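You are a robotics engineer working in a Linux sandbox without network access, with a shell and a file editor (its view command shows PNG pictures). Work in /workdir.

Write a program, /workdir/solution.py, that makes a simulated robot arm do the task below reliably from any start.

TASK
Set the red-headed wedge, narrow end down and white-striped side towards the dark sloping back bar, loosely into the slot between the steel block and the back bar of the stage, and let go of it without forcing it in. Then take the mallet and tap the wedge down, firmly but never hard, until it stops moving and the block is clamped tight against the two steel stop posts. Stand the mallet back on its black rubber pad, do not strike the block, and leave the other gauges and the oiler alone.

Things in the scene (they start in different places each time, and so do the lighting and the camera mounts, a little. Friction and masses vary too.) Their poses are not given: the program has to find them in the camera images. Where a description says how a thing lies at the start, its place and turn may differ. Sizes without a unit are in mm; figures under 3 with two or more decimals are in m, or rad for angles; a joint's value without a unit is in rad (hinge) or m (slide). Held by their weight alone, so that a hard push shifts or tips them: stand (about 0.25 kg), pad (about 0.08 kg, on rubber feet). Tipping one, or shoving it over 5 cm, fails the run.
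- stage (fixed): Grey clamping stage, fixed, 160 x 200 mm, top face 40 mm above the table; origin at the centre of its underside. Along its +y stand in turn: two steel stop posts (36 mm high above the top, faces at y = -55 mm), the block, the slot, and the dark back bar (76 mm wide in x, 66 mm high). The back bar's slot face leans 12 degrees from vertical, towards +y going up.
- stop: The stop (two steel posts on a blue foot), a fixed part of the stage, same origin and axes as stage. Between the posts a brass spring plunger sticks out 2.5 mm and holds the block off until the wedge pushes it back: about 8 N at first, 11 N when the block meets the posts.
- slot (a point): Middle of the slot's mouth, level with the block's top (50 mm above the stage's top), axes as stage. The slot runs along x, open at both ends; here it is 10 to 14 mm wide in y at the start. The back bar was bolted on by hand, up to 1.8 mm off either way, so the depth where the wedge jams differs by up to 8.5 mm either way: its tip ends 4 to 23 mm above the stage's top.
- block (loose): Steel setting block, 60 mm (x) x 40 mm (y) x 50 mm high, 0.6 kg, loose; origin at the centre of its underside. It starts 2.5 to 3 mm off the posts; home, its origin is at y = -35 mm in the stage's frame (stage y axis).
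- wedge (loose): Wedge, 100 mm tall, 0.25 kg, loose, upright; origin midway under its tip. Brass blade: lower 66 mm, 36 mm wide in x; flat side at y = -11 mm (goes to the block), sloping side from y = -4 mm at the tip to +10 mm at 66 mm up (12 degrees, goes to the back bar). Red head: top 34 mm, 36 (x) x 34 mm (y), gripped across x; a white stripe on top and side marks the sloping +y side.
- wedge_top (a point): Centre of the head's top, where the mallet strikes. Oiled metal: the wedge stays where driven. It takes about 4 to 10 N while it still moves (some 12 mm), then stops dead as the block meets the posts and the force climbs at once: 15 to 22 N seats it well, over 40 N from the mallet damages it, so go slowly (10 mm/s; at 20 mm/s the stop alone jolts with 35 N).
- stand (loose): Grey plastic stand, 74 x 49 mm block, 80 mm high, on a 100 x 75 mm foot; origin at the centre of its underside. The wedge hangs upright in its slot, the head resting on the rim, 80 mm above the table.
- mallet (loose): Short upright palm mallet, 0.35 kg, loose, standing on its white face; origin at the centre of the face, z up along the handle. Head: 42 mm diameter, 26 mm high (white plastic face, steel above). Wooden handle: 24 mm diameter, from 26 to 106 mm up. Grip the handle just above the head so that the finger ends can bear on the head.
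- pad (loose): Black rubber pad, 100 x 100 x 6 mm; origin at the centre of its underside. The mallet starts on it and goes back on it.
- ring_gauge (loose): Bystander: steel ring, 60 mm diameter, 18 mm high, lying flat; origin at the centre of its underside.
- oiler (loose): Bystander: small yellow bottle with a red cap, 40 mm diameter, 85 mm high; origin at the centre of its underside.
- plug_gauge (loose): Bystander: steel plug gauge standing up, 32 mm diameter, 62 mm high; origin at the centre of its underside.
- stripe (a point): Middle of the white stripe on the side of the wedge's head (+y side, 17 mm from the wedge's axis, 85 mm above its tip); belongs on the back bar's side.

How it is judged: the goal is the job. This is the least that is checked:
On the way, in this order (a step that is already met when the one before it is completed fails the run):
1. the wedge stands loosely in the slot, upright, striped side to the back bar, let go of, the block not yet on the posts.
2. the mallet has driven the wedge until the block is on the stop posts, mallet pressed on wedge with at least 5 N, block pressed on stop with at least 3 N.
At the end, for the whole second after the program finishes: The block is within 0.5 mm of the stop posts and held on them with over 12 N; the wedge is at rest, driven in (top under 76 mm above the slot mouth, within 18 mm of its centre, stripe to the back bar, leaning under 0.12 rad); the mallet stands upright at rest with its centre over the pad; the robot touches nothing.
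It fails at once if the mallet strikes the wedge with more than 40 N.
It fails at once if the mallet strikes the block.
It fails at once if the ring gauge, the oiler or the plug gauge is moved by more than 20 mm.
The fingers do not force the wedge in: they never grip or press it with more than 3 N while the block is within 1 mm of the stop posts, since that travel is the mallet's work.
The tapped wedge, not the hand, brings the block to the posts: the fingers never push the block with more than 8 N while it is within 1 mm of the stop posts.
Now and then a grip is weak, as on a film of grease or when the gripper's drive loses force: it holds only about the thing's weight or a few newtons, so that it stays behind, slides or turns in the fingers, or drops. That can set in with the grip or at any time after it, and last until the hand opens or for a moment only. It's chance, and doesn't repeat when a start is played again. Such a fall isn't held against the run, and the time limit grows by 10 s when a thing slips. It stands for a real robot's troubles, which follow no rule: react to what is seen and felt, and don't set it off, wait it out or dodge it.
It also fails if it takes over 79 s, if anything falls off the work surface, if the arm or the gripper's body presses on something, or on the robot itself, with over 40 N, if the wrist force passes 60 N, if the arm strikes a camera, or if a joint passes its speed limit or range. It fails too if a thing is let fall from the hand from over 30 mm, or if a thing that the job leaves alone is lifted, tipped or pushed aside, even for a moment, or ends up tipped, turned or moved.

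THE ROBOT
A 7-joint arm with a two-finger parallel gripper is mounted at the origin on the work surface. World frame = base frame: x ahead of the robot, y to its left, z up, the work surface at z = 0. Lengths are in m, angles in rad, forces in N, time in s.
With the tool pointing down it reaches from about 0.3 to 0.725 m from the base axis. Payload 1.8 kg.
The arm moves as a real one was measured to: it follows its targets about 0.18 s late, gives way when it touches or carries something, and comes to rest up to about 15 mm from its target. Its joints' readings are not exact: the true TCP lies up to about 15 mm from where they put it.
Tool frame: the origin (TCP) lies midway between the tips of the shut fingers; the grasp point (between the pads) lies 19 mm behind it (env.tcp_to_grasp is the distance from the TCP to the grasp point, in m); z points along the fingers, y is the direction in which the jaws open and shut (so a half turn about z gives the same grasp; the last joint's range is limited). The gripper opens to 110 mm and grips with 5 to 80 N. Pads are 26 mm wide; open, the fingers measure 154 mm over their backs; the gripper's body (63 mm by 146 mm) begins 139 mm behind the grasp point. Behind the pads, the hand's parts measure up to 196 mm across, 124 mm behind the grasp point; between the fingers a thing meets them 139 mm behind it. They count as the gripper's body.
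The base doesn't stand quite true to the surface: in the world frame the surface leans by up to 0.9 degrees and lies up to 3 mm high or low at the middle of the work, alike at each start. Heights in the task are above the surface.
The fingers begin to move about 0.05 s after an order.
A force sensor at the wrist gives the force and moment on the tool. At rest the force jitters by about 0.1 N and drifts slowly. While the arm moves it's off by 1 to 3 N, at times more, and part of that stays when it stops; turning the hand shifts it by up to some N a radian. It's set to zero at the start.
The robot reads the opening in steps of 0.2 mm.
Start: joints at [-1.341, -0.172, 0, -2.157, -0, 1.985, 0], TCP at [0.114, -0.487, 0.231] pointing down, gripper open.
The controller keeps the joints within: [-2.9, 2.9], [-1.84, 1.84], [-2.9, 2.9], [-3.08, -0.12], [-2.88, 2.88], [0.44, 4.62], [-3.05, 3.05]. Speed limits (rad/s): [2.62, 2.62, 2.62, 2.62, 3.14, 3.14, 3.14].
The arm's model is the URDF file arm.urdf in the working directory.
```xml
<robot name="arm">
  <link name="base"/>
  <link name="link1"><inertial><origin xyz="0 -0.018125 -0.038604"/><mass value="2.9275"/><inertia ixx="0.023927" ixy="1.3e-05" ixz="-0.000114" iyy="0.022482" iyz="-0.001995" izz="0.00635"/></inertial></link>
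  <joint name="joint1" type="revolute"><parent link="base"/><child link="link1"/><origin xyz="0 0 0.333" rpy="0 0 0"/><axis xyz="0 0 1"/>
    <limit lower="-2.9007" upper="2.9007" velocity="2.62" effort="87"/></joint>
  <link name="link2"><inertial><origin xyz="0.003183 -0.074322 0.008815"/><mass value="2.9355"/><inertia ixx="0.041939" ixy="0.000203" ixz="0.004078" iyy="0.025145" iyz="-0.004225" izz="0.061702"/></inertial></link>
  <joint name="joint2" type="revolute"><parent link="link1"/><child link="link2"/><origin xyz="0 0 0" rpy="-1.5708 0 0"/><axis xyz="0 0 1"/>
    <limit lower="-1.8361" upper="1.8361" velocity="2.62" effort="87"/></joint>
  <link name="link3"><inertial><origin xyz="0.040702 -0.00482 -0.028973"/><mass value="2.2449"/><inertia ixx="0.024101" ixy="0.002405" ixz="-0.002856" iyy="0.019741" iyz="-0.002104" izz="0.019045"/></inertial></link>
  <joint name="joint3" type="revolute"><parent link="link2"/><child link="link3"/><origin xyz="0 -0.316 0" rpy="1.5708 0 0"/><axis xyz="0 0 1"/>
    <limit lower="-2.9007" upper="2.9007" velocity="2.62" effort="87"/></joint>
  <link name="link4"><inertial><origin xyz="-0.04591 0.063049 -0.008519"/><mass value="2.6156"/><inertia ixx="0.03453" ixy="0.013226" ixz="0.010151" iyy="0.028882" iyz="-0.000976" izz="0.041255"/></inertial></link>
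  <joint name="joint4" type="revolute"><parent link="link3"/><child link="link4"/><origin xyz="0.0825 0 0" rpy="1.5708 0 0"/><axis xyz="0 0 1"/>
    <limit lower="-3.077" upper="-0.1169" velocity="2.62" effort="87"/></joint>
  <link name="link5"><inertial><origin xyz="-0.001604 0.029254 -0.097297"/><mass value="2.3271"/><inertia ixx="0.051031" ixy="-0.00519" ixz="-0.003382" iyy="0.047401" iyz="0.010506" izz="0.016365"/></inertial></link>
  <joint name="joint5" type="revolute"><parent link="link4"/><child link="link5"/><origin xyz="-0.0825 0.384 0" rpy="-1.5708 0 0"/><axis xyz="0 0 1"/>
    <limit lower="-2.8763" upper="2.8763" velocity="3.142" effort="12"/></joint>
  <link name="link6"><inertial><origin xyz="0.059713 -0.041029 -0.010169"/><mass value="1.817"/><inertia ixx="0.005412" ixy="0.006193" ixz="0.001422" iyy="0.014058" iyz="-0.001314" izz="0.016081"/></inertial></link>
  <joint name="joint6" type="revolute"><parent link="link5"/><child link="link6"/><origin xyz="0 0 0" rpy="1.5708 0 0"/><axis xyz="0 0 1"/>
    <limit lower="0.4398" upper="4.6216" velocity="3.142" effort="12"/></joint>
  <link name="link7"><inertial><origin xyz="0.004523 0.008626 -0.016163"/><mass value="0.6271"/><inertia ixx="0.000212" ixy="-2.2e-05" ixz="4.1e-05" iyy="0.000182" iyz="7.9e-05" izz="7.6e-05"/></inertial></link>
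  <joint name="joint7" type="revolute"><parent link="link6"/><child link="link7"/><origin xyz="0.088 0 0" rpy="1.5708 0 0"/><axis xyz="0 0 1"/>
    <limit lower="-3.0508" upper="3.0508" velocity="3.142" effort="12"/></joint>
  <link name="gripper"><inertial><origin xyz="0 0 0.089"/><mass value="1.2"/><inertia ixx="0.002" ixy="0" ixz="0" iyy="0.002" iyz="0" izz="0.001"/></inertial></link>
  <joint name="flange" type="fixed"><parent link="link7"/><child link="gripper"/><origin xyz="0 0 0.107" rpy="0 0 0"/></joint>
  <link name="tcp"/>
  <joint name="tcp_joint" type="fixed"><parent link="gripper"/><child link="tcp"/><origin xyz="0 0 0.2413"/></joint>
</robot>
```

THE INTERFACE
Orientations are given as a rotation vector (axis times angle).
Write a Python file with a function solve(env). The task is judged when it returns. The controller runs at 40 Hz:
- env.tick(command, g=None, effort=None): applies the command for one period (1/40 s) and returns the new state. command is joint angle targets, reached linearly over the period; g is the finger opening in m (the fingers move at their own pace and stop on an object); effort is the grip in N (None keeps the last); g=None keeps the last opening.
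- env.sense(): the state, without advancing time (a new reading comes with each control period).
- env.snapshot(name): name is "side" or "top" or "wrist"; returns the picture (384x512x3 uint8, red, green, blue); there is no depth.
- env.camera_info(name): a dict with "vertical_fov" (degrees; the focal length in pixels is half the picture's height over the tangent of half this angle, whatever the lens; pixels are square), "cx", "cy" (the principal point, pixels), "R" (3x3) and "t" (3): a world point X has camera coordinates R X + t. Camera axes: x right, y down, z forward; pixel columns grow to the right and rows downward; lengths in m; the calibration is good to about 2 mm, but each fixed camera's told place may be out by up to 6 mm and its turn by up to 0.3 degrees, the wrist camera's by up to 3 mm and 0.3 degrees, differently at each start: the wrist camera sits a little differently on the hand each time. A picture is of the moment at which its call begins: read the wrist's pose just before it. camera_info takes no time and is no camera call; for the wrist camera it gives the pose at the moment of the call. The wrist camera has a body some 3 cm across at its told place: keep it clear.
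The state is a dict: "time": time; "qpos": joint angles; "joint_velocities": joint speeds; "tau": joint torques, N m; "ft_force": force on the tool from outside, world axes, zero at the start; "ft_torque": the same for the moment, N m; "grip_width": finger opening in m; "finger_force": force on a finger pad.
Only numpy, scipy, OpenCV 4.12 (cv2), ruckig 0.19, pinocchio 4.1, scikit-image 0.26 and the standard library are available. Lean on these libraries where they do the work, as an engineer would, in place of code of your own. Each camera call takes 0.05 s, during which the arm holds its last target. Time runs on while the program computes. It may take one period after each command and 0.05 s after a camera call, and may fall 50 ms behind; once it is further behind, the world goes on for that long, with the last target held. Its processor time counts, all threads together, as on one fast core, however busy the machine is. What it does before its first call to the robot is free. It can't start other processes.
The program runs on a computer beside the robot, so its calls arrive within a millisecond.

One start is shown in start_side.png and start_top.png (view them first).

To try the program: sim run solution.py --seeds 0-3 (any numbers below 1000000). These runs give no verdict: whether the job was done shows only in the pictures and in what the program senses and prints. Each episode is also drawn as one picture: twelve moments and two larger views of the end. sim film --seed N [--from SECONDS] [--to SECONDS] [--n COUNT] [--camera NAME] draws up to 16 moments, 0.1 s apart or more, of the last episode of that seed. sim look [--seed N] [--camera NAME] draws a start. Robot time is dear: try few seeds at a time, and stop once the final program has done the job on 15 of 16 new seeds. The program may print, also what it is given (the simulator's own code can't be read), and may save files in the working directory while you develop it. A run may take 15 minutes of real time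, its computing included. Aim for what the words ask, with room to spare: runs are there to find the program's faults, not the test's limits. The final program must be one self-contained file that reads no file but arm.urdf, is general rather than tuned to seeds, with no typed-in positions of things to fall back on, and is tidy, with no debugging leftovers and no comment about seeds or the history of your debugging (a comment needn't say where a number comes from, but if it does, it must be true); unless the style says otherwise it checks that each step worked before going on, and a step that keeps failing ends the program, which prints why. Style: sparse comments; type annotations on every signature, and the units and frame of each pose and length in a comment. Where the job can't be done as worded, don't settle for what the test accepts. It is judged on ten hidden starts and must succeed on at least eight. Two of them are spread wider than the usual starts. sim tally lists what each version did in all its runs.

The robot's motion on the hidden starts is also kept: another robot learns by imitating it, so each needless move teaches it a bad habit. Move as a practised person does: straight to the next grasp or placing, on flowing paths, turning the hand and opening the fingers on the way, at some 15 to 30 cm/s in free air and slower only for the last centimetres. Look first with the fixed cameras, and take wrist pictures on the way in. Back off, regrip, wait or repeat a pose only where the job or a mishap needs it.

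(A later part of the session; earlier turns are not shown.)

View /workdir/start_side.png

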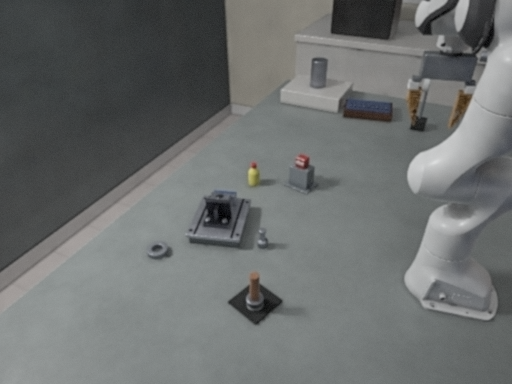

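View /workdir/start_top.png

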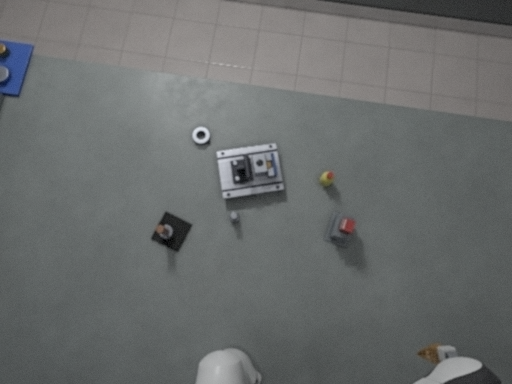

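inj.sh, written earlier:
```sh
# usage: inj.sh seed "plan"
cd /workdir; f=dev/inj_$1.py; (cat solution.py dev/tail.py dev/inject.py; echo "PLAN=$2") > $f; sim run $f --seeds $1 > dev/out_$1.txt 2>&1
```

```bash
cd /workdir && cat src/a_head.py src/c_models.py src/e_arm.py
```

```bash
cd /workdir && cat src/f_job.py | head -420
```

```bash
cd /workdir && cat src/f_job.py | tail -n +421; cat dev/tail.py dev/inj.sh dev/ed.py
```

```bash
cd /workdir && cat src/b_vision.py; sim tally
```

```text
"""Set a wedge loosely into the stage's slot, drive it home with the mallet, put the mallet back.

Lengths are in m and angles in rad unless marked. A pose is a 4x4 matrix. "World" is the base
frame as the joint readings give it; "tool" is the TCP frame; things have the task's frames.
"""
from __future__ import annotations

from collections import deque
from collections.abc import Callable, Iterable, Sequence
from copy import copy
from dataclasses import dataclass, field
from itertools import product
from pathlib import Path
from typing import Any

import cv2
import numpy as np
import pinocchio as pin
import ruckig
from scipy.spatial import ConvexHull
from scipy.spatial.transform import Rotation

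cv2.setNumThreads(1)

Array = np.ndarray
MM = 1e-3
X, Y, Z = np.eye(3)


def pose(position: Sequence[float] = (0, 0, 0), turn: Sequence[float] = (0, 0, 0)) -> Array:
    """Pose from a position (m) and a rotation vector, both in the parent frame."""
    return pin.SE3(pin.exp3(np.array(turn, float)), np.array(position, float)).homogeneous


def inverse(frame: Array) -> Array:
    return np.linalg.inv(frame)


def apply(frame: Array, points: Array | Sequence[float]) -> Array:
    """Points (m) from a frame into its parent."""
    return np.asarray(points) @ frame[:3, :3].T + frame[:3, 3]


def yaw_of(frame: Array) -> float:
    return float(np.arctan2(frame[1, 0], frame[0, 0]))


def lean_of(frame: Array) -> float:
    return float(np.arccos(np.clip(frame[2, 2], -1, 1)))


def levelled(frame: Array, pivot: float) -> Array:
    """The world pose stood upright about the point pivot m up its z axis."""
    return pose(apply(frame, pivot * Z), yaw_of(frame) * Z) @ pose(-pivot * Z)


def wrap(angle: float) -> float:
    return (angle + np.pi) % (2 * np.pi) - np.pi


def turns(count: int, span: float = 2 * np.pi) -> Array:
    return np.arange(count) * span / count


def unit(vectors: Array) -> Array:
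    return vectors / (np.linalg.norm(vectors, axis=-1, keepdims=True) + 1e-12)


# ---------------------------------------------------------------- the things

# Heights in m, each in its thing's own frame.
WEDGE_TOP, WEDGE_NECK, WEDGE_GRIP = 100 * MM, 66 * MM, 74 * MM
HEAD_TOP, HANDLE_TOP, MALLET_GRIP = 26 * MM, 106 * MM, 28.5 * MM
PAD_TOP, STAGE_TOP, MOUTH = 6 * MM, 40 * MM, 90 * MM
BLOCK_Y = -32.25 * MM  # where the block starts, stage frame


def make_stage() -> Shape:
    """Plate with its grooves and holes, the stop, and the back bar with its foot and bolts."""
    shape = mark(rect(-80, 80, -100, 100, 40), DARK, -1) + box(79, -99, 99, 0, 39)
    blue = rect(-37.5, 37.5, -83.4, -73.3, 76)
    shape += box(37, -83, -55, 40, 76) + mark(blue, WARM, -1, (0, 2)) + mark(blue, DARK, 1, (0,))
    bar_top = rect(-38, 38, 3.1, 13.3, 106)
    shape += solid(rect(-38, 38, -11, -1, 40), bar_top) + mark(bar_top, DARK, sides=(1, 3))
    shape += mark(rect(-38, 38, 20, 60, 50), DARK, sides=(1, 2, 3))
    for side in (-1, 1):
        shape += mark(rect(side * 55.9 - 3.8, side * 55.9 + 3.8, -98, 98, 40), DARK, sides=(1, 3))
        shape += mark(circle(side * 26.4, 45, 58.5, 7, 12), DARK, -1)
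        for end in (-1, 1):
            shape += mark(circle(side * 71, end * 81, 40, 5.6, 12), DARK)
    return shape


def make_block() -> Shape:
    """The block at its usual start, in the stage's frame."""
    y = BLOCK_Y / MM
    return (box(30, y - 20, y + 20, 40, 90) + mark(circle(0, y, 90, 12, 24), DARK)
            + mark(rect(-30, 30, y - 20, y + 20, 90), DARK, -1, (2,)))


def make_wedge() -> Shape:
    shape = box(18, -17, 17, 66, 100, RED) + mark(rect(-18, 18, -17, 17, 100), RED, sides=(0,))
    shape += solid(rect(-18, 18, -11, -4, 0), rect(-18, 18, -11, 10, 66), WARM)
    side = np.array([[-15, 17, 79], [15, 17, 79], [15, 17, 91], [-15, 17, 91]])
    return shape + mark(rect(-15.2, 15.2, 9.9, 15, 100), DARK, -1) + mark(side, DARK, -1)


def make_hand(opening: float) -> Shape:
    """Fingers and body in the tool frame, at an opening in m."""
    shape, inner = box(31.5, -100, 100, -230, -172), opening / MM / 2
    for side in (-1, 1):
        tip = rect(-13, 13, side * inner, side * (inner + 2), 0)
        shape += solid(tip, rect(-13, 13, side * inner, side * (inner + 48), -135))
    return shape


def make_fingertips(opening: float) -> Shape:
    """Outline of the fingers' ends as the wrist camera sees it; tool frame, opening in m."""
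    shape, faces = Shape(), (Z, -Z)
    for side, channel in product((-1, 1), (WARM, EITHER)):
        y = side * opening / MM / 2
        shape += edge((-12, y, 0), (12, y, 0), -side * Y, faces, channel)
        shape += edge((-12.9, y, -3), (-12.9, y, -80), -X, faces, channel)
        shape += edge((12.9, y + side * 1.8, -3), (12.9, y + side * 21.3, -52), X, faces, channel)
    return shape


STAGE, BLOCK, WEDGE = make_stage(), make_block(), make_wedge()
HANDLE = cylinder(11.8, 26, 106, WARM)
MALLET = HANDLE + cylinder(21, 0, 26, EITHER)
STANDING_MALLET = HANDLE + cylinder(21, 0, 26) + mark(circle(0, 0, 26, 21), DARK, -1)
PAD = box(50, -50, 50, 2, 6, DARK)
STAND = box(50, -37.5, 37.5, 0, 8) + box(37, -24.5, 24.5, 0, 80)
# Points (m, tool frame) that mark out the half-open fingers, the body and the wrist camera.
HULL = np.array([(x * a, y * b, -z) for a, b in product((-1, 0, 1), (-1, 1)) for x, y, z in (
    (13, 30, 0), (13, 42, 35), (13, 54, 70), (13, 66, 105), (32, 98, 143), (32, 30, 158),
    (82, 15, 206), (45, 73, 240))]) * MM


@dataclass
class Thing:
    """The wedge or the mallet: how it looks, how it is gripped, and where it is."""

    name: str
    shape: Shape  # in any posture
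    standing: Shape  # what shows well while it stands
    gripped: Shape  # what shows well between the fingers
    colour: int
    middle: float  # m up its z axis: the middle of the coloured part
    rests: list[Array]  # its poses lying or standing on a level surface at the world's origin
    grip: float  # m up its z axis: the TCP when it is taken standing
    side_grip: float  # the same when it is taken lying
    side_height: float  # m from its z axis down to what it lies on, at side_grip
    width: float  # m between the fingers
    weight: float  # N
    effort: float  # N
    pose: Array = field(default_factory=pose)  # world


def describe_wedge() -> Thing:
    rests = [pose(11 * MM * Z, (np.pi / 2 - 0.09) * X), pose(-4 * MM * Z, (0.31 - np.pi / 2) * X)]
    rests += [pose(18 * MM * Z, side * np.pi / 2 * Y) for side in (1, -1)]
    return Thing("wedge", WEDGE, WEDGE.above(WEDGE_NECK), WEDGE, RED, 85 * MM, rests,
                 WEDGE_GRIP, 76 * MM, 19 * MM, 35 * MM, 2.5, 40.0)


def describe_mallet() -> Thing:
    rests = [pose(23 * MM * Z, (np.pi / 2 + 0.1) * X), pose()]
    return Thing("mallet", MALLET, STANDING_MALLET, HANDLE.above(HANDLE_TOP - MM), WARM, 70 * MM,
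                 rests, MALLET_GRIP, 44 * MM, 19 * MM, 24 * MM, 3.4, 60.0)


# ---------------------------------------------------------------- the arm

DT = 1 / 40
FAST, SINK = 0.28, 0.18  # m/s in free air and on the way down
JOINT_LOW = np.array([-2.9, -1.84, -2.9, -3.08, -2.88, 0.44, -3.05])
JOINT_HIGH = np.array([2.9, 1.84, 2.9, -0.55, 2.88, 4.62, 3.05])  # the elbow is never straightened
DOWN = pose(turn=np.pi * X)

# The drives act as springs and dampers (SI) on the joints and on the flange, behind dry friction.
JOINT_STIFFNESS = np.diag([37.0, 30, 50, 25, 35, 25, 10])
JOINT_DAMPING = np.diag([5.0, 6, 5, 5.5, 3, 2.2, 1.1])
FLANGE_STIFFNESS = np.diag([400.0] * 3 + [15.0] * 3)
FLANGE_DAMPING = np.diag([37.0] * 3 + [2.5] * 3)
FRICTION = np.array([0.65, 1.1, 0.5, 1.2, 1.0, 0.45, 0.54])
MOBILITY = np.array([1, 1, 0.02, 1, 0.3, 1, 1])
FREE_JOINTS = [0, 1, 3, 5, 6]  # those that readily make small corrections
PRESS_STIFFNESS = 2000.0  # N/m


def tool_pose(place: Array) -> Array:
    """World pose of a place: TCP x, y, z (m, world), then yaw, pitch and roll of the hand."""
    return (pose(place[:3], place[3] * Z) @ DOWN @ pose(turn=place[4] * Y)
            @ pose(turn=place[5] * X))


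def make_place(position: Array, yaw: float, pitch: float = 0.0, roll: float = 0.0) -> Array:
    """A place (position in m, world) with its yaw unwrapped into the last joint's range."""
    bearing = np.arctan2(position[1], position[0])
    return np.r_[position, bearing + wrap(yaw - bearing), pitch, roll]


def place_of(tool: Array) -> Array:
    """The place of a tool pose in the world."""
    yaw, pitch, roll = Rotation.from_matrix((tool @ DOWN)[:3, :3]).as_euler("ZYX")
    return make_place(tool[:3, 3], yaw, -pitch, roll)


def twist_of(place: Array) -> float:
    """About where the last joint stands at a place with the hand pointing down."""
    return float(np.arctan2(place[1], place[0]) - place[3])


class Kinematics:
    def __init__(self) -> None:
        urdf = Path("arm.urdf")
        self.model = pin.buildModelFromUrdf(
            str(urdf if urdf.exists() else Path(__file__).with_name("arm.urdf")))
        self.data = self.model.createData()

    def forward(self, q: Array) -> Array:
        """The tool's pose in the world."""
        pin.framesForwardKinematics(self.model, self.data, q)
        return self.data.oMf[self.model.getFrameId("tcp")].homogeneous

    def jacobian(self, q: Array, frame: str = "tcp") -> Array:
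        return pin.computeFrameJacobian(self.model, self.data, q, self.model.getFrameId(frame),
                                        pin.LOCAL_WORLD_ALIGNED)

    def error(self, q: Array, goal: Array) -> Array:
        """Shift (m) and turn from the tool to a goal pose, world axes."""
        tool = self.forward(q)
        return np.r_[goal[:3, 3] - tool[:3, 3], pin.log3(goal[:3, :3] @ tool[:3, :3].T)]

    def resolve(self, q: Array, motion: Array) -> Array:
        """Joint motion for a small shift (m) and turn of the tool, world axes."""
        jacobian = self.jacobian(q)
        mobility = MOBILITY * np.clip(np.minimum(q - JOINT_LOW, JOINT_HIGH - q) / 0.15, 0.01, 1)
        return mobility * (jacobian.T @ np.linalg.solve(
            jacobian * mobility @ jacobian.T + 1e-5 * np.eye(6), motion))

    def towards(self, q: Array, goal: Array, most: float) -> Array:
        """Joints, each within most rad of q, that bring the tool to a world pose."""
        solution = q
        for _ in range(3):
            step = solution + self.resolve(solution, self.error(solution, goal)) - q
            solution = np.clip(q + step / max(1.0, np.abs(step).max() / most),
                               JOINT_LOW + 0.06, JOINT_HIGH - 0.06)
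        return solution

    def can_follow(self, q: Array, places: Sequence[Array]) -> bool:
        """Whether the joints, from q on, can keep up with straight moves through the places."""
        for start, end in zip(places, places[1:]):
            count = 1 + int(np.abs((end - start) / [0.03, 0.03, 0.03, 0.1, 0.08, 0.08]).max())
            for place in np.linspace(start, end, count + 1)[1:]:
                q = self.towards(q, tool_pose(place), 0.19)
                if np.abs(self.error(q, tool_pose(place))).max() > 0.003:
                    return False
            if np.minimum(q - JOINT_LOW, JOINT_HIGH - q).min() < 0.1:
                return False
        return True


class Glide:
    """Jerk-limited straight-line motion of a few coordinates; its goal may change at any time."""

    def __init__(self, start: Array, scale: Sequence[float]) -> None:
        self.scale = np.array(scale, float)  # m or rad of each coordinate that count as one m
        self.generator = ruckig.Ruckig(len(scale), DT)
        self.input = ruckig.InputParameter(len(scale))
        self.output = ruckig.OutputParameter(len(scale))
        self.input.synchronization = ruckig.Synchronization.Phase
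        self.input.current_position = list(start)
        self.time_left = 0.0
        self.aim(start, FAST)

    @property
    def position(self) -> Array:
        return np.array(self.input.current_position)

    def aim(self, goal: Array | float, speed: float, end_speed: float = 0.0,
            haste: float = 1.0) -> None:
        """Head for goal (m and rad, world) at up to speed, to pass it at end_speed (m/s)."""
        goal, limits = np.atleast_1d(goal), speed * self.scale
        if len(goal) > 1:
            limits[:2] *= np.maximum(np.abs(unit((goal - self.position)[:2])), 0.5)
        self.input.target_position = list(goal)
        self.input.target_velocity = [end_speed] * len(goal)
        self.input.max_velocity = list(limits)
        self.input.max_acceleration = list(0.7 * haste * self.scale)
        self.input.max_jerk = list(4.0 * haste ** 2 * self.scale)
        self.time_left = self.plan().duration

    def plan(self) -> ruckig.Trajectory:
        trajectory = ruckig.Trajectory(len(self.scale))
        self.generator.calculate(self.input, trajectory)
        return trajectory

    def halt(self) -> None:
        self.aim(self.position, FAST, haste=1.6)
        self.input.control_interface = ruckig.ControlInterface.Velocity
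        braking = self.plan()
        self.input.control_interface = ruckig.ControlInterface.Position
        self.aim(np.array(braking.at_time(braking.duration)[0]), FAST, haste=1.7)

    def advance(self) -> None:
        self.generator.update(self.input, self.output)
        self.output.pass_to_input(self.input)
        self.time_left = max(0.0, self.time_left - DT)


class Arm:
    """Tracks a gliding reference place, making up for the drives' lag, friction and give."""

    def __init__(self, env: Any, kinematics: Kinematics) -> None:
        self.env, self.kin = env, kinematics
        self.state = env.sense()
        start = place_of(self.tool)
        self.level = Glide(np.delete(start, 2), (1, 1, 3.3, 2.6, 2.6))
        self.height = Glide(start[2:3], (1,))
        self.path = deque([np.array(self.state["qpos"])] * 5, maxlen=5)  # reference joints
        self.clock = self.time
        self.bias = np.zeros(7)  # N m
        self.load = 0.0  # N carried
        self.pressing = False  # while set, the tool's height gives like a plain spring
        self.opening, self.effort = self.width, 40.0  # m, N
        self.forces = deque([np.zeros(3)], maxlen=8)

    @property
    def tool(self) -> Array:
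        """The tool's measured pose in the world."""
        return self.kin.forward(np.array(self.state["qpos"]))

    @property
    def place(self) -> Array:
        """The reference place."""
        return np.insert(self.level.position, 2, self.height.position)

    @property
    def time(self) -> float:
        return self.state["time"]

    @property
    def width(self) -> float:
        """The measured opening, m."""
        return self.state["grip_width"]

    def force(self, periods: int = 2) -> Array:
        """Mean of the last readings of the force on the tool, N, world axes."""
        return np.mean(list(self.forces)[-periods:], axis=0)

    def tick(self, hold: int = 0) -> None:
        """One control period; hold: for how many more the target will stay, as for a picture."""
        self.state = self.env.sense()
        missed = round((self.time - self.clock) / DT)
        for _ in range(1 + min(missed, 3)):
            self.level.advance()
            self.height.advance()
            self.path.append(self.kin.towards(self.path[-1], tool_pose(self.place), 1.8 * DT))
        self.state = self.env.tick(self.command(hold), g=self.opening, effort=self.effort)
        self.clock = self.time
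        self.forces.append(np.array(self.state["ft_force"]))

    def command(self, hold: int) -> Array:
        kin, path, q = self.kin, self.path, np.array(self.state["qpos"])
        velocity = (path[4] - path[2]) / (2 * DT)
        acceleration = (path[4] - 2 * path[3] + path[2]) / DT ** 2
        speed_error = (path[1] - path[0]) / DT - np.array(self.state["joint_velocities"])
        jacobian, flange = kin.jacobian(q), kin.jacobian(q, "gripper")
        stiffness = JOINT_STIFFNESS + flange.T @ FLANGE_STIFFNESS @ flange
        damping = JOINT_DAMPING + flange.T @ FLANGE_DAMPING @ flange
        inertia = pin.crba(kin.model, kin.data, q) + 0.08 * np.eye(7)

        lag = kin.error(q, kin.forward(path[0]))
        sag = lag[2] * self.pressing * np.r_[Z, 0, 0, 0]
        error = 0.5 * kin.resolve(q, lag - sag)
        weights = np.array([1, 1, 1, 0.08, 0.08, 0.08])
        free = weights[:, None] * jacobian[:, FREE_JOINTS]
        error[FREE_JOINTS] = np.linalg.solve(free.T @ free + 1e-4 * np.eye(5),
                                             free.T @ (weights * (lag - sag)))
        error /= max(1.0, np.abs(error).max() / 0.05)

        self.bias = np.clip(self.bias + 2.0 * DT * stiffness @ error, -FRICTION, FRICTION)
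        torque = (inertia @ acceleration + damping @ (velocity + 0.3 * speed_error) + self.bias
                  + 0.85 * FRICTION * np.tanh((velocity + 3.0 * error) / 0.012)
                  + jacobian[2] * (self.load + PRESS_STIFFNESS * sag[2]))
        target = (path[3] + velocity * hold * DT / 2 + 0.8 * error - kin.resolve(q, sag)
                  + np.linalg.solve(stiffness, torque))
        return np.clip(target, JOINT_LOW + 0.02, JOINT_HIGH - 0.02)
```

```text
# ---------------------------------------------------------------- what is known of the scene

AFAR = (0.01, 0.01, 0.001, 0.003, 0.003, 0.1)  # spread of a guess from the top camera
SEATED = 81 * MM  # stage frame: the wedge's tip is lower than this when it stands in the slot
HOME = -1.8 * MM  # stage frame: the block has moved at least this far in y when on the posts


class Mishap(Exception):
    """A step did not work; it may be tried again."""


class Scene:
    """World poses of the things, first from the fixed cameras and then from wrist pictures."""

    def __init__(self, top: Picture, side: Picture) -> None:
        self.wedge, self.mallet = describe_wedge(), describe_mallet()
        self.block = pose()  # its shift from BLOCK_Y, stage frame
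        self.set_wedge: Array | None = None  # the wedge in the stage's frame, once in the slot

        stages = top.search(STAGE + BLOCK, top.blobs(DARK, 0.06, 4), np.array([0, 0.02, 0.07]),
                            [pose()], turns(60), 4)
        self.stage = self.best("stage", top, STAGE + BLOCK, stages)

        hanging = 14 * MM * Z
        wedges = top.search(self.wedge.standing, top.blobs(RED, 0.035, 2, 0.75), 0.095 * Z,
                            [pose(hanging)], turns(36), 2)
        wedges = [((score + side.slide(self.wedge.standing, at, 7)[0]) / 2, at)
                  for score, at in wedges[:16]]
        self.wedge.pose = self.best("wedge", top, self.wedge.standing, wedges)
        self.stand = self.wedge.pose @ pose(-hanging)

        mallets, pads = [], []
        for score, at in top.search(STANDING_MALLET, top.blobs(WARM, 0.024, 6), 0.095 * Z,
                                    [pose(PAD_TOP * Z)], turns(1), 5)[:3]:
            more, pad = top.search(PAD, [top.project(at[:3, 3])], PAD_TOP * Z, [pose()],
                                   turns(10, np.pi / 2), 10)[0]
            mallets.append(((score + more) / 2, at))
            pads.append(((score + more) / 2, pad))
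        self.mallet.pose = self.best("mallet", top, STANDING_MALLET, mallets)
        self.pad = self.best("pad", top, PAD, pads)
        self.bystanders = top.behind(
            *self.stage_screens(), (STAND, self.stand), (WEDGE, self.wedge.pose), (PAD, self.pad),
            (MALLET, self.mallet.pose)).clutter()

    @staticmethod
    def best(name: str, top: Picture, shape: Shape, matches: list[tuple[float, Array]]) -> Array:
        """World pose of the best of the scored matches."""
        score, at = max(matches, key=lambda match: match[0], default=(0.0, pose()))
        if score < 0.28:
            raise Mishap(f"the {name} is not to be seen in the top picture")
        return top.fit(shape, at, AFAR).pose

    def stage_screens(self) -> list[tuple[Shape, Array]]:
        return [(STAGE, self.stage), (BLOCK, self.stage @ self.block)]

    def see_stage(self, picture: Picture, tilt_known: bool = False) -> bool:
        """Refine the stage and the block on it."""
        if self.set_wedge is not None:
            picture = picture.behind((WEDGE, self.stage @ self.set_wedge))
        guess, tilt = (self.stage, 0.001) if tilt_known else (levelled(self.stage, 0.06), 0.012)
        fit = picture.fit(STAGE + Shape(solids=BLOCK.solids), guess,
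                          (0.01, 0.01, 0.01, tilt, tilt, 0.03), 24, 0.06)
        if not fit.good(0.55, 90):
            return False
        self.stage = fit.pose
        block = picture.behind((STAGE, self.stage)).fit(
            BLOCK, self.stage @ self.block, (0.004, 0.003, 1e-4, 1e-3, 1e-3, 0.005), 7, MOUTH)
        if block.good(0.6, 14):
            self.block = inverse(self.stage) @ block.pose
        return True

    def see(self, thing: Thing, picture: Picture) -> bool:
        """Refine the pose of a thing at rest, and of the pad under the mallet."""
        if lean_of(thing.pose) < UPRIGHT:
            pivot, spin = (WEDGE_TOP, 0.15) if thing is self.wedge else (HEAD_TOP, 0.001)
            fit = picture.fit(thing.standing, levelled(thing.pose, pivot),
                              (0.01, 0.01, 0.008, 0.015, 0.015, spin), 24, pivot)
        else:
            fit = picture.fit(thing.shape, thing.pose, [0.006] * 3 + [0.04] * 3, 18, thing.middle)
        if not fit.good():
            return False
        if thing is self.mallet and self.on_pad():
            self.pad = pose(fit.pose[:3, 3] - thing.pose[:3, 3]) @ self.pad
            self.see_pad(picture.behind((MALLET, fit.pose)))
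        thing.pose = fit.pose
        return True

    def see_pad(self, picture: Picture) -> None:
        """Refine where the pad lies; its height is better known from the mallet on it."""
        fit = picture.fit(PAD, levelled(self.pad, 0), (0.006, 0.006, 0.004, 0.01, 0.01, 0.05), 12)
        if fit.good():
            self.pad = pose(np.append(fit.pose[:2, 3], self.pad[2, 3]), yaw_of(fit.pose) * Z)

    def see_in_slot(self, picture: Picture, guess: Array) -> bool:
        """Whether the wedge stands well in the slot, near a guess in the stage's frame."""
        self.set_wedge = None
        if not self.see_stage(picture.behind((WEDGE, self.stage @ guess))):
            return False
        fit = picture.behind(*self.stage_screens()).fit(
            WEDGE, self.stage @ guess, (0.004, 0.0015, 0.006, 0.01, 0.05, 0.02), 8, WEDGE_TOP)
        at = inverse(self.stage) @ fit.pose
        x, y, z = apply(at, WEDGE_TOP * Z) - self.slot_pose(0.0)[:3, 3]
        if (fit.good() and abs(x) < 0.012 and abs(y) < 0.004 and z < SEATED + WEDGE_TOP
                and lean_of(at) < 0.08):
            self.set_wedge, self.wedge.pose = at, fit.pose
        return self.set_wedge is not None

    def locate(self, thing: Thing, picture: Picture) -> Fit:
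        """Search a picture for a thing lying or standing on the table or on the stage's plate."""
        picture, fits = picture.behind(*self.stage_screens()), [Fit(thing.pose, 0.0, 0)]
        size, count, share = (0.035, 2, 0.6) if thing is self.wedge else (0.03, 5, 0.0)
        for pixel in picture.blobs(thing.colour, size, count, share):
            near_stage = np.linalg.norm((picture.on_level(pixel, 0.05) - self.stage[:3, 3])[:2]) < 0.16
            reach = round(0.016 * picture.focal / picture.camera[2, 3])
            for rest, height in product(thing.rests, [0.0, STAGE_TOP][:1 + near_stage]):
                standing = lean_of(rest) < UPRIGHT
                shape, spread = (thing.standing, 0.01) if standing else (thing.shape, 0.1)
                matches = picture.search(shape, [pixel], thing.middle * Z,
                                         [pose((self.stage[2, 3] + height) * Z) @ rest],
                                         turns(1 if standing else 36), reach)
                fits += [picture.fit(shape, at, [0.006] * 3 + [spread] * 3, 0, thing.middle)
                         for score, at in matches[:3] if score > 0.2]
        return max(fits, key=lambda fit: fit.merit)

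    def slot_pose(self, height: float) -> Array:
        """The wedge in the stage's frame, its tip at height m, on its way down along the block."""
        x, face, _ = apply(self.block, (0, BLOCK_Y + 20 * MM, MOUTH))
        gap = np.clip(0.1 * (height - 72 * MM), 0.4 * MM, 1.7 * MM)
        return pose((x, face + 11 * MM + gap, height))

    def on_pad(self) -> bool:
        x, y, z = apply(inverse(self.pad), self.mallet.pose[:3, 3])
        return max(abs(x), abs(y)) < 0.035 and z < 0.02 and lean_of(self.mallet.pose) < 0.1

    def headroom(self, start: Array, end: Array) -> float:
        """Height (m, world) of the tallest thing near the straight way between two world points."""
        line = np.linspace(start[:2], end[:2], 20)
        if self.set_wedge is not None and np.hypot(*(line - self.stage[:2, 3]).T).min() < 0.12:
            return apply(self.stage @ self.set_wedge, WEDGE_TOP * Z)[2]
        return self.stage[2, 3] + 0.112

    def clearance(self, points: Array, thing: Thing) -> float:
        """Room (m) between world points and all that stands about, the thing apart."""
        others = [*self.stage_screens(), (STAND, self.stand), (PAD, self.pad)]
        others += [(other.shape, other.pose) for other in (self.wedge, self.mallet)
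                   if other is not thing]
        low = points[points[:, 2] < 0.09, None, :2]
        to_bystanders = np.linalg.norm(low - self.bystanders[:, :2], axis=2).min(initial=1.0)
        return min(to_bystanders - 0.01,
                   *(shape.distance(apply(inverse(at), points)) for shape, at in others))


# ---------------------------------------------------------------- the job

UPRIGHT = 0.35  # rad: a thing that leans less is taken from straight above
SEAT_FORCE, TOP_FORCE = 19.5, 26.0  # N on the wedge: enough once it stands still; never more
TAP_SPEED = 8 * MM  # m/s
MAX_TWIST = 2.94  # rad of the last joint


@dataclass
class Plan:
    """A way to take a thing: flip and share for grasp_place, and the yaw for setting it down."""

    flip: bool
    share: float
    yaw: float


class Job:
    def __init__(self, env: Any) -> None:
        kinematics = Kinematics()
        self.env, self.arm = env, Arm(env, kinematics)
        self.lens = env.camera_info("wrist")
        self.mount = inverse(self.arm.tool) @ told_pose(self.lens)  # the camera in the tool frame
        self.looked = -np.inf  # s: when the last wrist picture was taken
        self.held: Thing | None = None
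        self.in_hand = pose()  # the held thing in the tool frame
        self.lost: Thing | None = None
        self.weak_for = 0.0  # s since the grip lost its force
        self.alert = -np.inf  # s: until when the held thing is suspected of slipping
        self.clamped = False
        self.unloaded = 0.0  # N: the upward force read with the held thing touching nothing
        self.scene = Scene(self.fixed_picture("top"), self.fixed_picture("side"))

    # ---- seeing and feeling

    def fixed_picture(self, name: str) -> Picture:
        info = self.env.camera_info(name)
        return Picture(self.env.snapshot(name), info, told_pose(info))

    def wrist_picture(self) -> Picture:
        """A picture taken on the move; a held thing's pose in the hand is checked in it."""
        self.arm.tick(hold=2)
        tool, self.looked = self.arm.tool, self.arm.time
        picture = Picture(self.env.snapshot("wrist"), self.lens, tool @ self.mount)
        picture = picture.behind((make_hand(self.arm.width + MM), tool))
        if self.held is None:
            return picture
        self.see_held(self.held, picture, tool)
        return picture.behind((self.held.shape, tool @ self.in_hand))

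    def calibrate_mount(self) -> None:
        picture = self.wrist_picture()
        picture.screens = []
        fit = picture.fit(make_fingertips(self.arm.width), self.arm.tool,
                          [0.002] * 3 + [0.003] * 3, 6, self.mount[2, 3])
        if fit.good(0.35, 30):
            self.mount = inverse(fit.pose) @ picture.camera

    def see_held(self, thing: Thing, picture: Picture, tool: Array) -> None:
        """Follow the held thing as it slides or swings between the pads; tool is a world pose."""
        at, wedge = tool @ self.in_hand, thing is self.scene.wedge
        swings = np.arange(-6, 7) * 0.05 if wedge or lean_of(tool @ DOWN) > UPRIGHT else [0.0]
        hinge = tool @ pose(-0.012 * Z)
        poses = np.array([at] + [
            pose(-drop * Z) @ hinge @ pose(turn=swing * Y) @ inverse(hinge) @ at
            for drop, swing in product(np.arange(-40, 41, 2 if wedge else 1) * MM, swings)])
        scores = picture.compare(thing.gripped, poses)
        if scores.max() > max(scores[0] + 0.2, 1.6 * scores[0], 0.35):
            if self.arm.time < self.alert:
                at = poses[scores.argmax()]
            self.alert = self.arm.time + 0.4
        if wedge:
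            across = np.abs(self.in_hand[1, :3]) > 0.7
            spread = np.r_[np.where(across, 0.0007, 0.001), np.where(across, 0.02, 0.003)]
            fit = picture.fit(WEDGE, at, spread, 0, thing.middle)
            at = fit.pose if fit.good(0.4) else at
        self.in_hand = inverse(tool) @ at

    def step(self, look: Callable[[Picture], object] | None = None, period: float = 0.3) -> None:
        """One control period, with a wrist picture for look every period s; checks the grip."""
        arm = self.arm
        if self.held and arm.time < self.alert and not arm.pressing:
            look, period = look or (lambda picture: None), min(period, 0.15)
        if look and arm.time >= self.looked + period:
            look(self.wrist_picture())
        else:
            arm.tick()
        if self.held:
            weak = arm.state["finger_force"] < 0.45 * self.held.effort
            self.weak_for = (self.weak_for + DT) * weak
            if weak:
                self.alert = arm.time + 0.3
            if arm.width < self.held.width - 10 * MM:
                self.lost = self.held
                self.let_go(0.07)
                raise Mishap(f"the {self.lost.name} slipped out of the fingers")
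        if np.linalg.norm(arm.force()) > (32 if arm.pressing else 16):
            raise Mishap("the hand ran into something")

    # ---- moving

    def hang(self) -> float:
        """How far (m) the held thing can reach below the TCP."""
        return float(np.linalg.norm(self.in_hand[:3, 3])) if self.held else 0.0

    def travel(self, goal: Callable[[], Array], look: Callable[[Picture], object],
               opening: float | None = None, end_speed: float = 0.0) -> None:
        """Arch over whatever is on the way to goal(), a place that look refines as it comes near.

        opening: m, taken up on the way down. end_speed: m/s at which the hand sinks on arrival.
        """
        arm, scene, start, sent, hang = self.arm, self.scene, self.arm.place, goal(), self.hang()

        def target() -> Array:
            place = goal()
            place[3] = sent[3] + wrap(place[3] - sent[3])
            return place

        def advance() -> None:
            away = target() - arm.place
            if np.hypot(*away[:2]) < 0.11 and (away[2] < -0.015 or arm.level.time_left > 0.3):
                self.step(look)
            else:
                self.step((lambda picture: None) if self.held else None, 0.5)

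        entry = sent[2]
        if np.abs((sent - start) / [1, 1, np.inf, 15, 15, 15]).max() > 0.008:
            entry = max(scene.headroom(sent, sent) + hang + 0.01, sent[2] + 0.008)
            cruise = max(scene.headroom(start, sent) + hang + 0.025, entry + 0.01, start[2])
            arm.height.aim(cruise, 0.25)
            while (arm.place[2] < scene.headroom(start, start) + hang - 0.02 or (
                    arm.height.time_left > 0.2 + np.hypot(*(sent - start)[:2]) / FAST)):
                self.step()
            line = np.linspace(start[:2], sent[:2], 21)
            radii = np.hypot(*line.T)
            if radii.min() < min(0.34, radii[0] - 0.02, radii[-1] - 0.02):
                around_base = 0.39 * unit(line[radii.argmin()])
                arm.level.aim(np.r_[around_base, (start[3:] + sent[3:]) / 2], FAST)
                while arm.level.time_left > 0.65:
                    advance()
        arm.level.aim(np.delete(sent, 2), FAST)
        sinking = False
        while not sinking or arm.height.time_left > 0 or (arm.level.time_left > 0 and not end_speed):
            if self.hang() > hang + 0.007:
                arm.level.halt()
                return self.travel(goal, look, opening, end_speed)
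            moved, sent = np.abs(target() - sent).max() > 1e-4, target()
            if moved:
                arm.level.aim(np.delete(sent, 2), FAST)
            due = arm.level.time_left <= min(max(0.0, arm.place[2] - entry) / SINK + 0.25, 0.8)
            if due and not sinking or sinking and moved and (
                    arm.height.time_left > 0.35 or not end_speed):
                sinking = True
                arm.height.aim(sent[2], SINK, -end_speed)
                arm.opening = opening or arm.opening
            advance()

    def rise(self, height: float, speed: float = 0.25, until: float | None = None) -> None:
        """Head up for a TCP height; return on passing the height until (m, world)."""
        self.arm.height.aim(height, speed)
        while self.arm.place[2] < (until or height) and self.arm.height.time_left > 0:
            self.step()

    def lower(self, lowest: float, speed: float, limit: float,
              each: Callable[[], None] | None = None) -> bool:
        """Sink until the held thing meets limit N, or the TCP is down to lowest (m, world)."""
        arm = self.arm
        readings = [-arm.load] * 6
        arm.height.aim(lowest, speed)
        while arm.height.time_left > 0:
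            (each or self.step)()
            readings.append(arm.force(1)[2])
            self.unloaded = float(np.median(readings))
            if arm.force()[2] - self.unloaded > limit:
                return True
        return False

    def let_go(self, opening: float) -> None:
        """Start to open the fingers to opening m."""
        self.held, self.weak_for = None, 0.0
        self.arm.opening, self.arm.load = opening, 0.0

    def release(self, opening: float) -> None:
        """Stop sinking and open the fingers to opening m."""
        arm = self.arm
        clear = arm.width + 8 * MM
        self.held.pose = arm.tool @ self.in_hand
        arm.height.aim(arm.tool[2, 3], 0.03)
        self.let_go(opening)
        for _ in range(40):
            self.step()
            if arm.width > clear:
                return
        raise Mishap("the fingers do not open")

    # ---- taking things

    def grip_yaw(self, position: Array) -> float:
        """Yaw of the hand at a world position for the round mallet: as for the wedge's slot."""
        bearing = np.arctan2(position[1], position[0])
        return bearing + np.clip(wrap(yaw_of(self.scene.stage) - np.pi / 2 - bearing), -2.6, 2.6)

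    def grasp_place(self, thing: Thing, at: Array, flip: bool, share: float) -> Array:
        """The place for taking a thing at a world pose; flip: with the hand turned half round.

        A lying thing is taken with the hand leaning towards its top by share of its own lean.
        """
        if lean_of(at) < UPRIGHT:
            position = apply(at, thing.grip * Z)
            if thing is self.scene.mallet:
                return make_place(position, self.grip_yaw(position))
            return make_place(position, yaw_of(at) - np.pi / 2 + np.pi * flip)
        tilt = share * lean_of(at)
        position = apply(at, thing.side_grip * Z)
        position[2] += 0.005 + 0.013 * np.sin(tilt) - thing.side_height
        return make_place(position, np.arctan2(at[1, 2], at[0, 2]) + np.pi * flip,
                          tilt if flip else -tilt)

    @staticmethod
    def squared(thing: Thing, at: Array, tool: Array) -> Array:
        """The thing in the tool frame once the pads have squared it; at and tool: world poses."""
        at = inverse(tool) @ (levelled(at, thing.grip) if lean_of(at) < UPRIGHT else at)
        middle = apply(at, thing.grip * Z) * [1, 0, 1]
        axis = unit(at[:3, 2] * [1, 0, 1])
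        side = np.argmax(np.abs(at[1, :2]))
        at[:3, 2], at[:3, side] = axis, np.copysign(Y, at[1, side]) * Y
        at[:3, 1 - side] = np.cross(axis, at[:3, side]) * (1 - 2 * side)
        at[:3, 3] = middle - thing.grip * axis
        return at

    def standing_place(self, point: Array, yaw: float, in_hand: Array) -> Array:
        """The place that stands the mallet, held at in_hand (tool frame), on a point (m, world)."""
        place = make_place(point, yaw, np.arctan2(in_hand[0, 2], -in_hand[2, 2]))
        place[:3] -= tool_pose(place)[:3, :3] @ in_hand[:3, 3]
        return place

    def plan_grasp(self, thing: Thing, at: Array) -> Plan | None:
        """How to take a thing at a world pose so that it can be set down upright where it goes."""
        arm, scene, options = self.arm, self.scene, []
        for flip, share in product((False, True), (0.5, 0.4, 0.6, 0.3, 0.7)):
            grasp = self.grasp_place(thing, at, flip, share)
            in_hand = self.squared(thing, at, tool_pose(grasp))
            if thing is scene.wedge:
                ends = [place_of(scene.stage @ scene.slot_pose(0.06) @ inverse(in_hand))]
            else:
                ends = [self.standing_place(apply(scene.pad, PAD_TOP * Z), grasp[3] + turn, in_hand)
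                        for turn in turns(8)]
            if lean_of(at) < UPRIGHT:
                if max(abs(twist_of(grasp)), abs(twist_of(ends[0]))) < MAX_TWIST or flip:
                    return Plan(flip, 0.0, ends[0][3])
                continue
            for end in ends:
                room = min(self.room(grasp, thing), self.room(end, thing), 0.012)
                cost = (6 * abs(share - 0.5) + 0.3 * abs(end[3] - grasp[3]) + flip
                        + 0.2 * abs(grasp[3] - arm.place[3]) - 300 * room)
                if room > 0.002:
                    options.append((cost, Plan(flip, share, end[3]), grasp, end))
        options.sort(key=lambda option: option[0])
        return next((plan for _, plan, grasp, end in options[:40] if self.can_carry(grasp, end)), None)

    def room(self, place: Array, thing: Thing) -> float:
        """Room (m) around the hand at a place, the thing apart."""
        return self.scene.clearance(apply(tool_pose(place), HULL), thing)

    def can_carry(self, start: Array, end: Array) -> bool:
        """Whether the joints allow going to one place and from there over to another."""
        over_start, over_end = (np.r_[place[:2], 0.21, place[3:]] for place in (start, end))
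        return self.arm.kin.can_follow(
```

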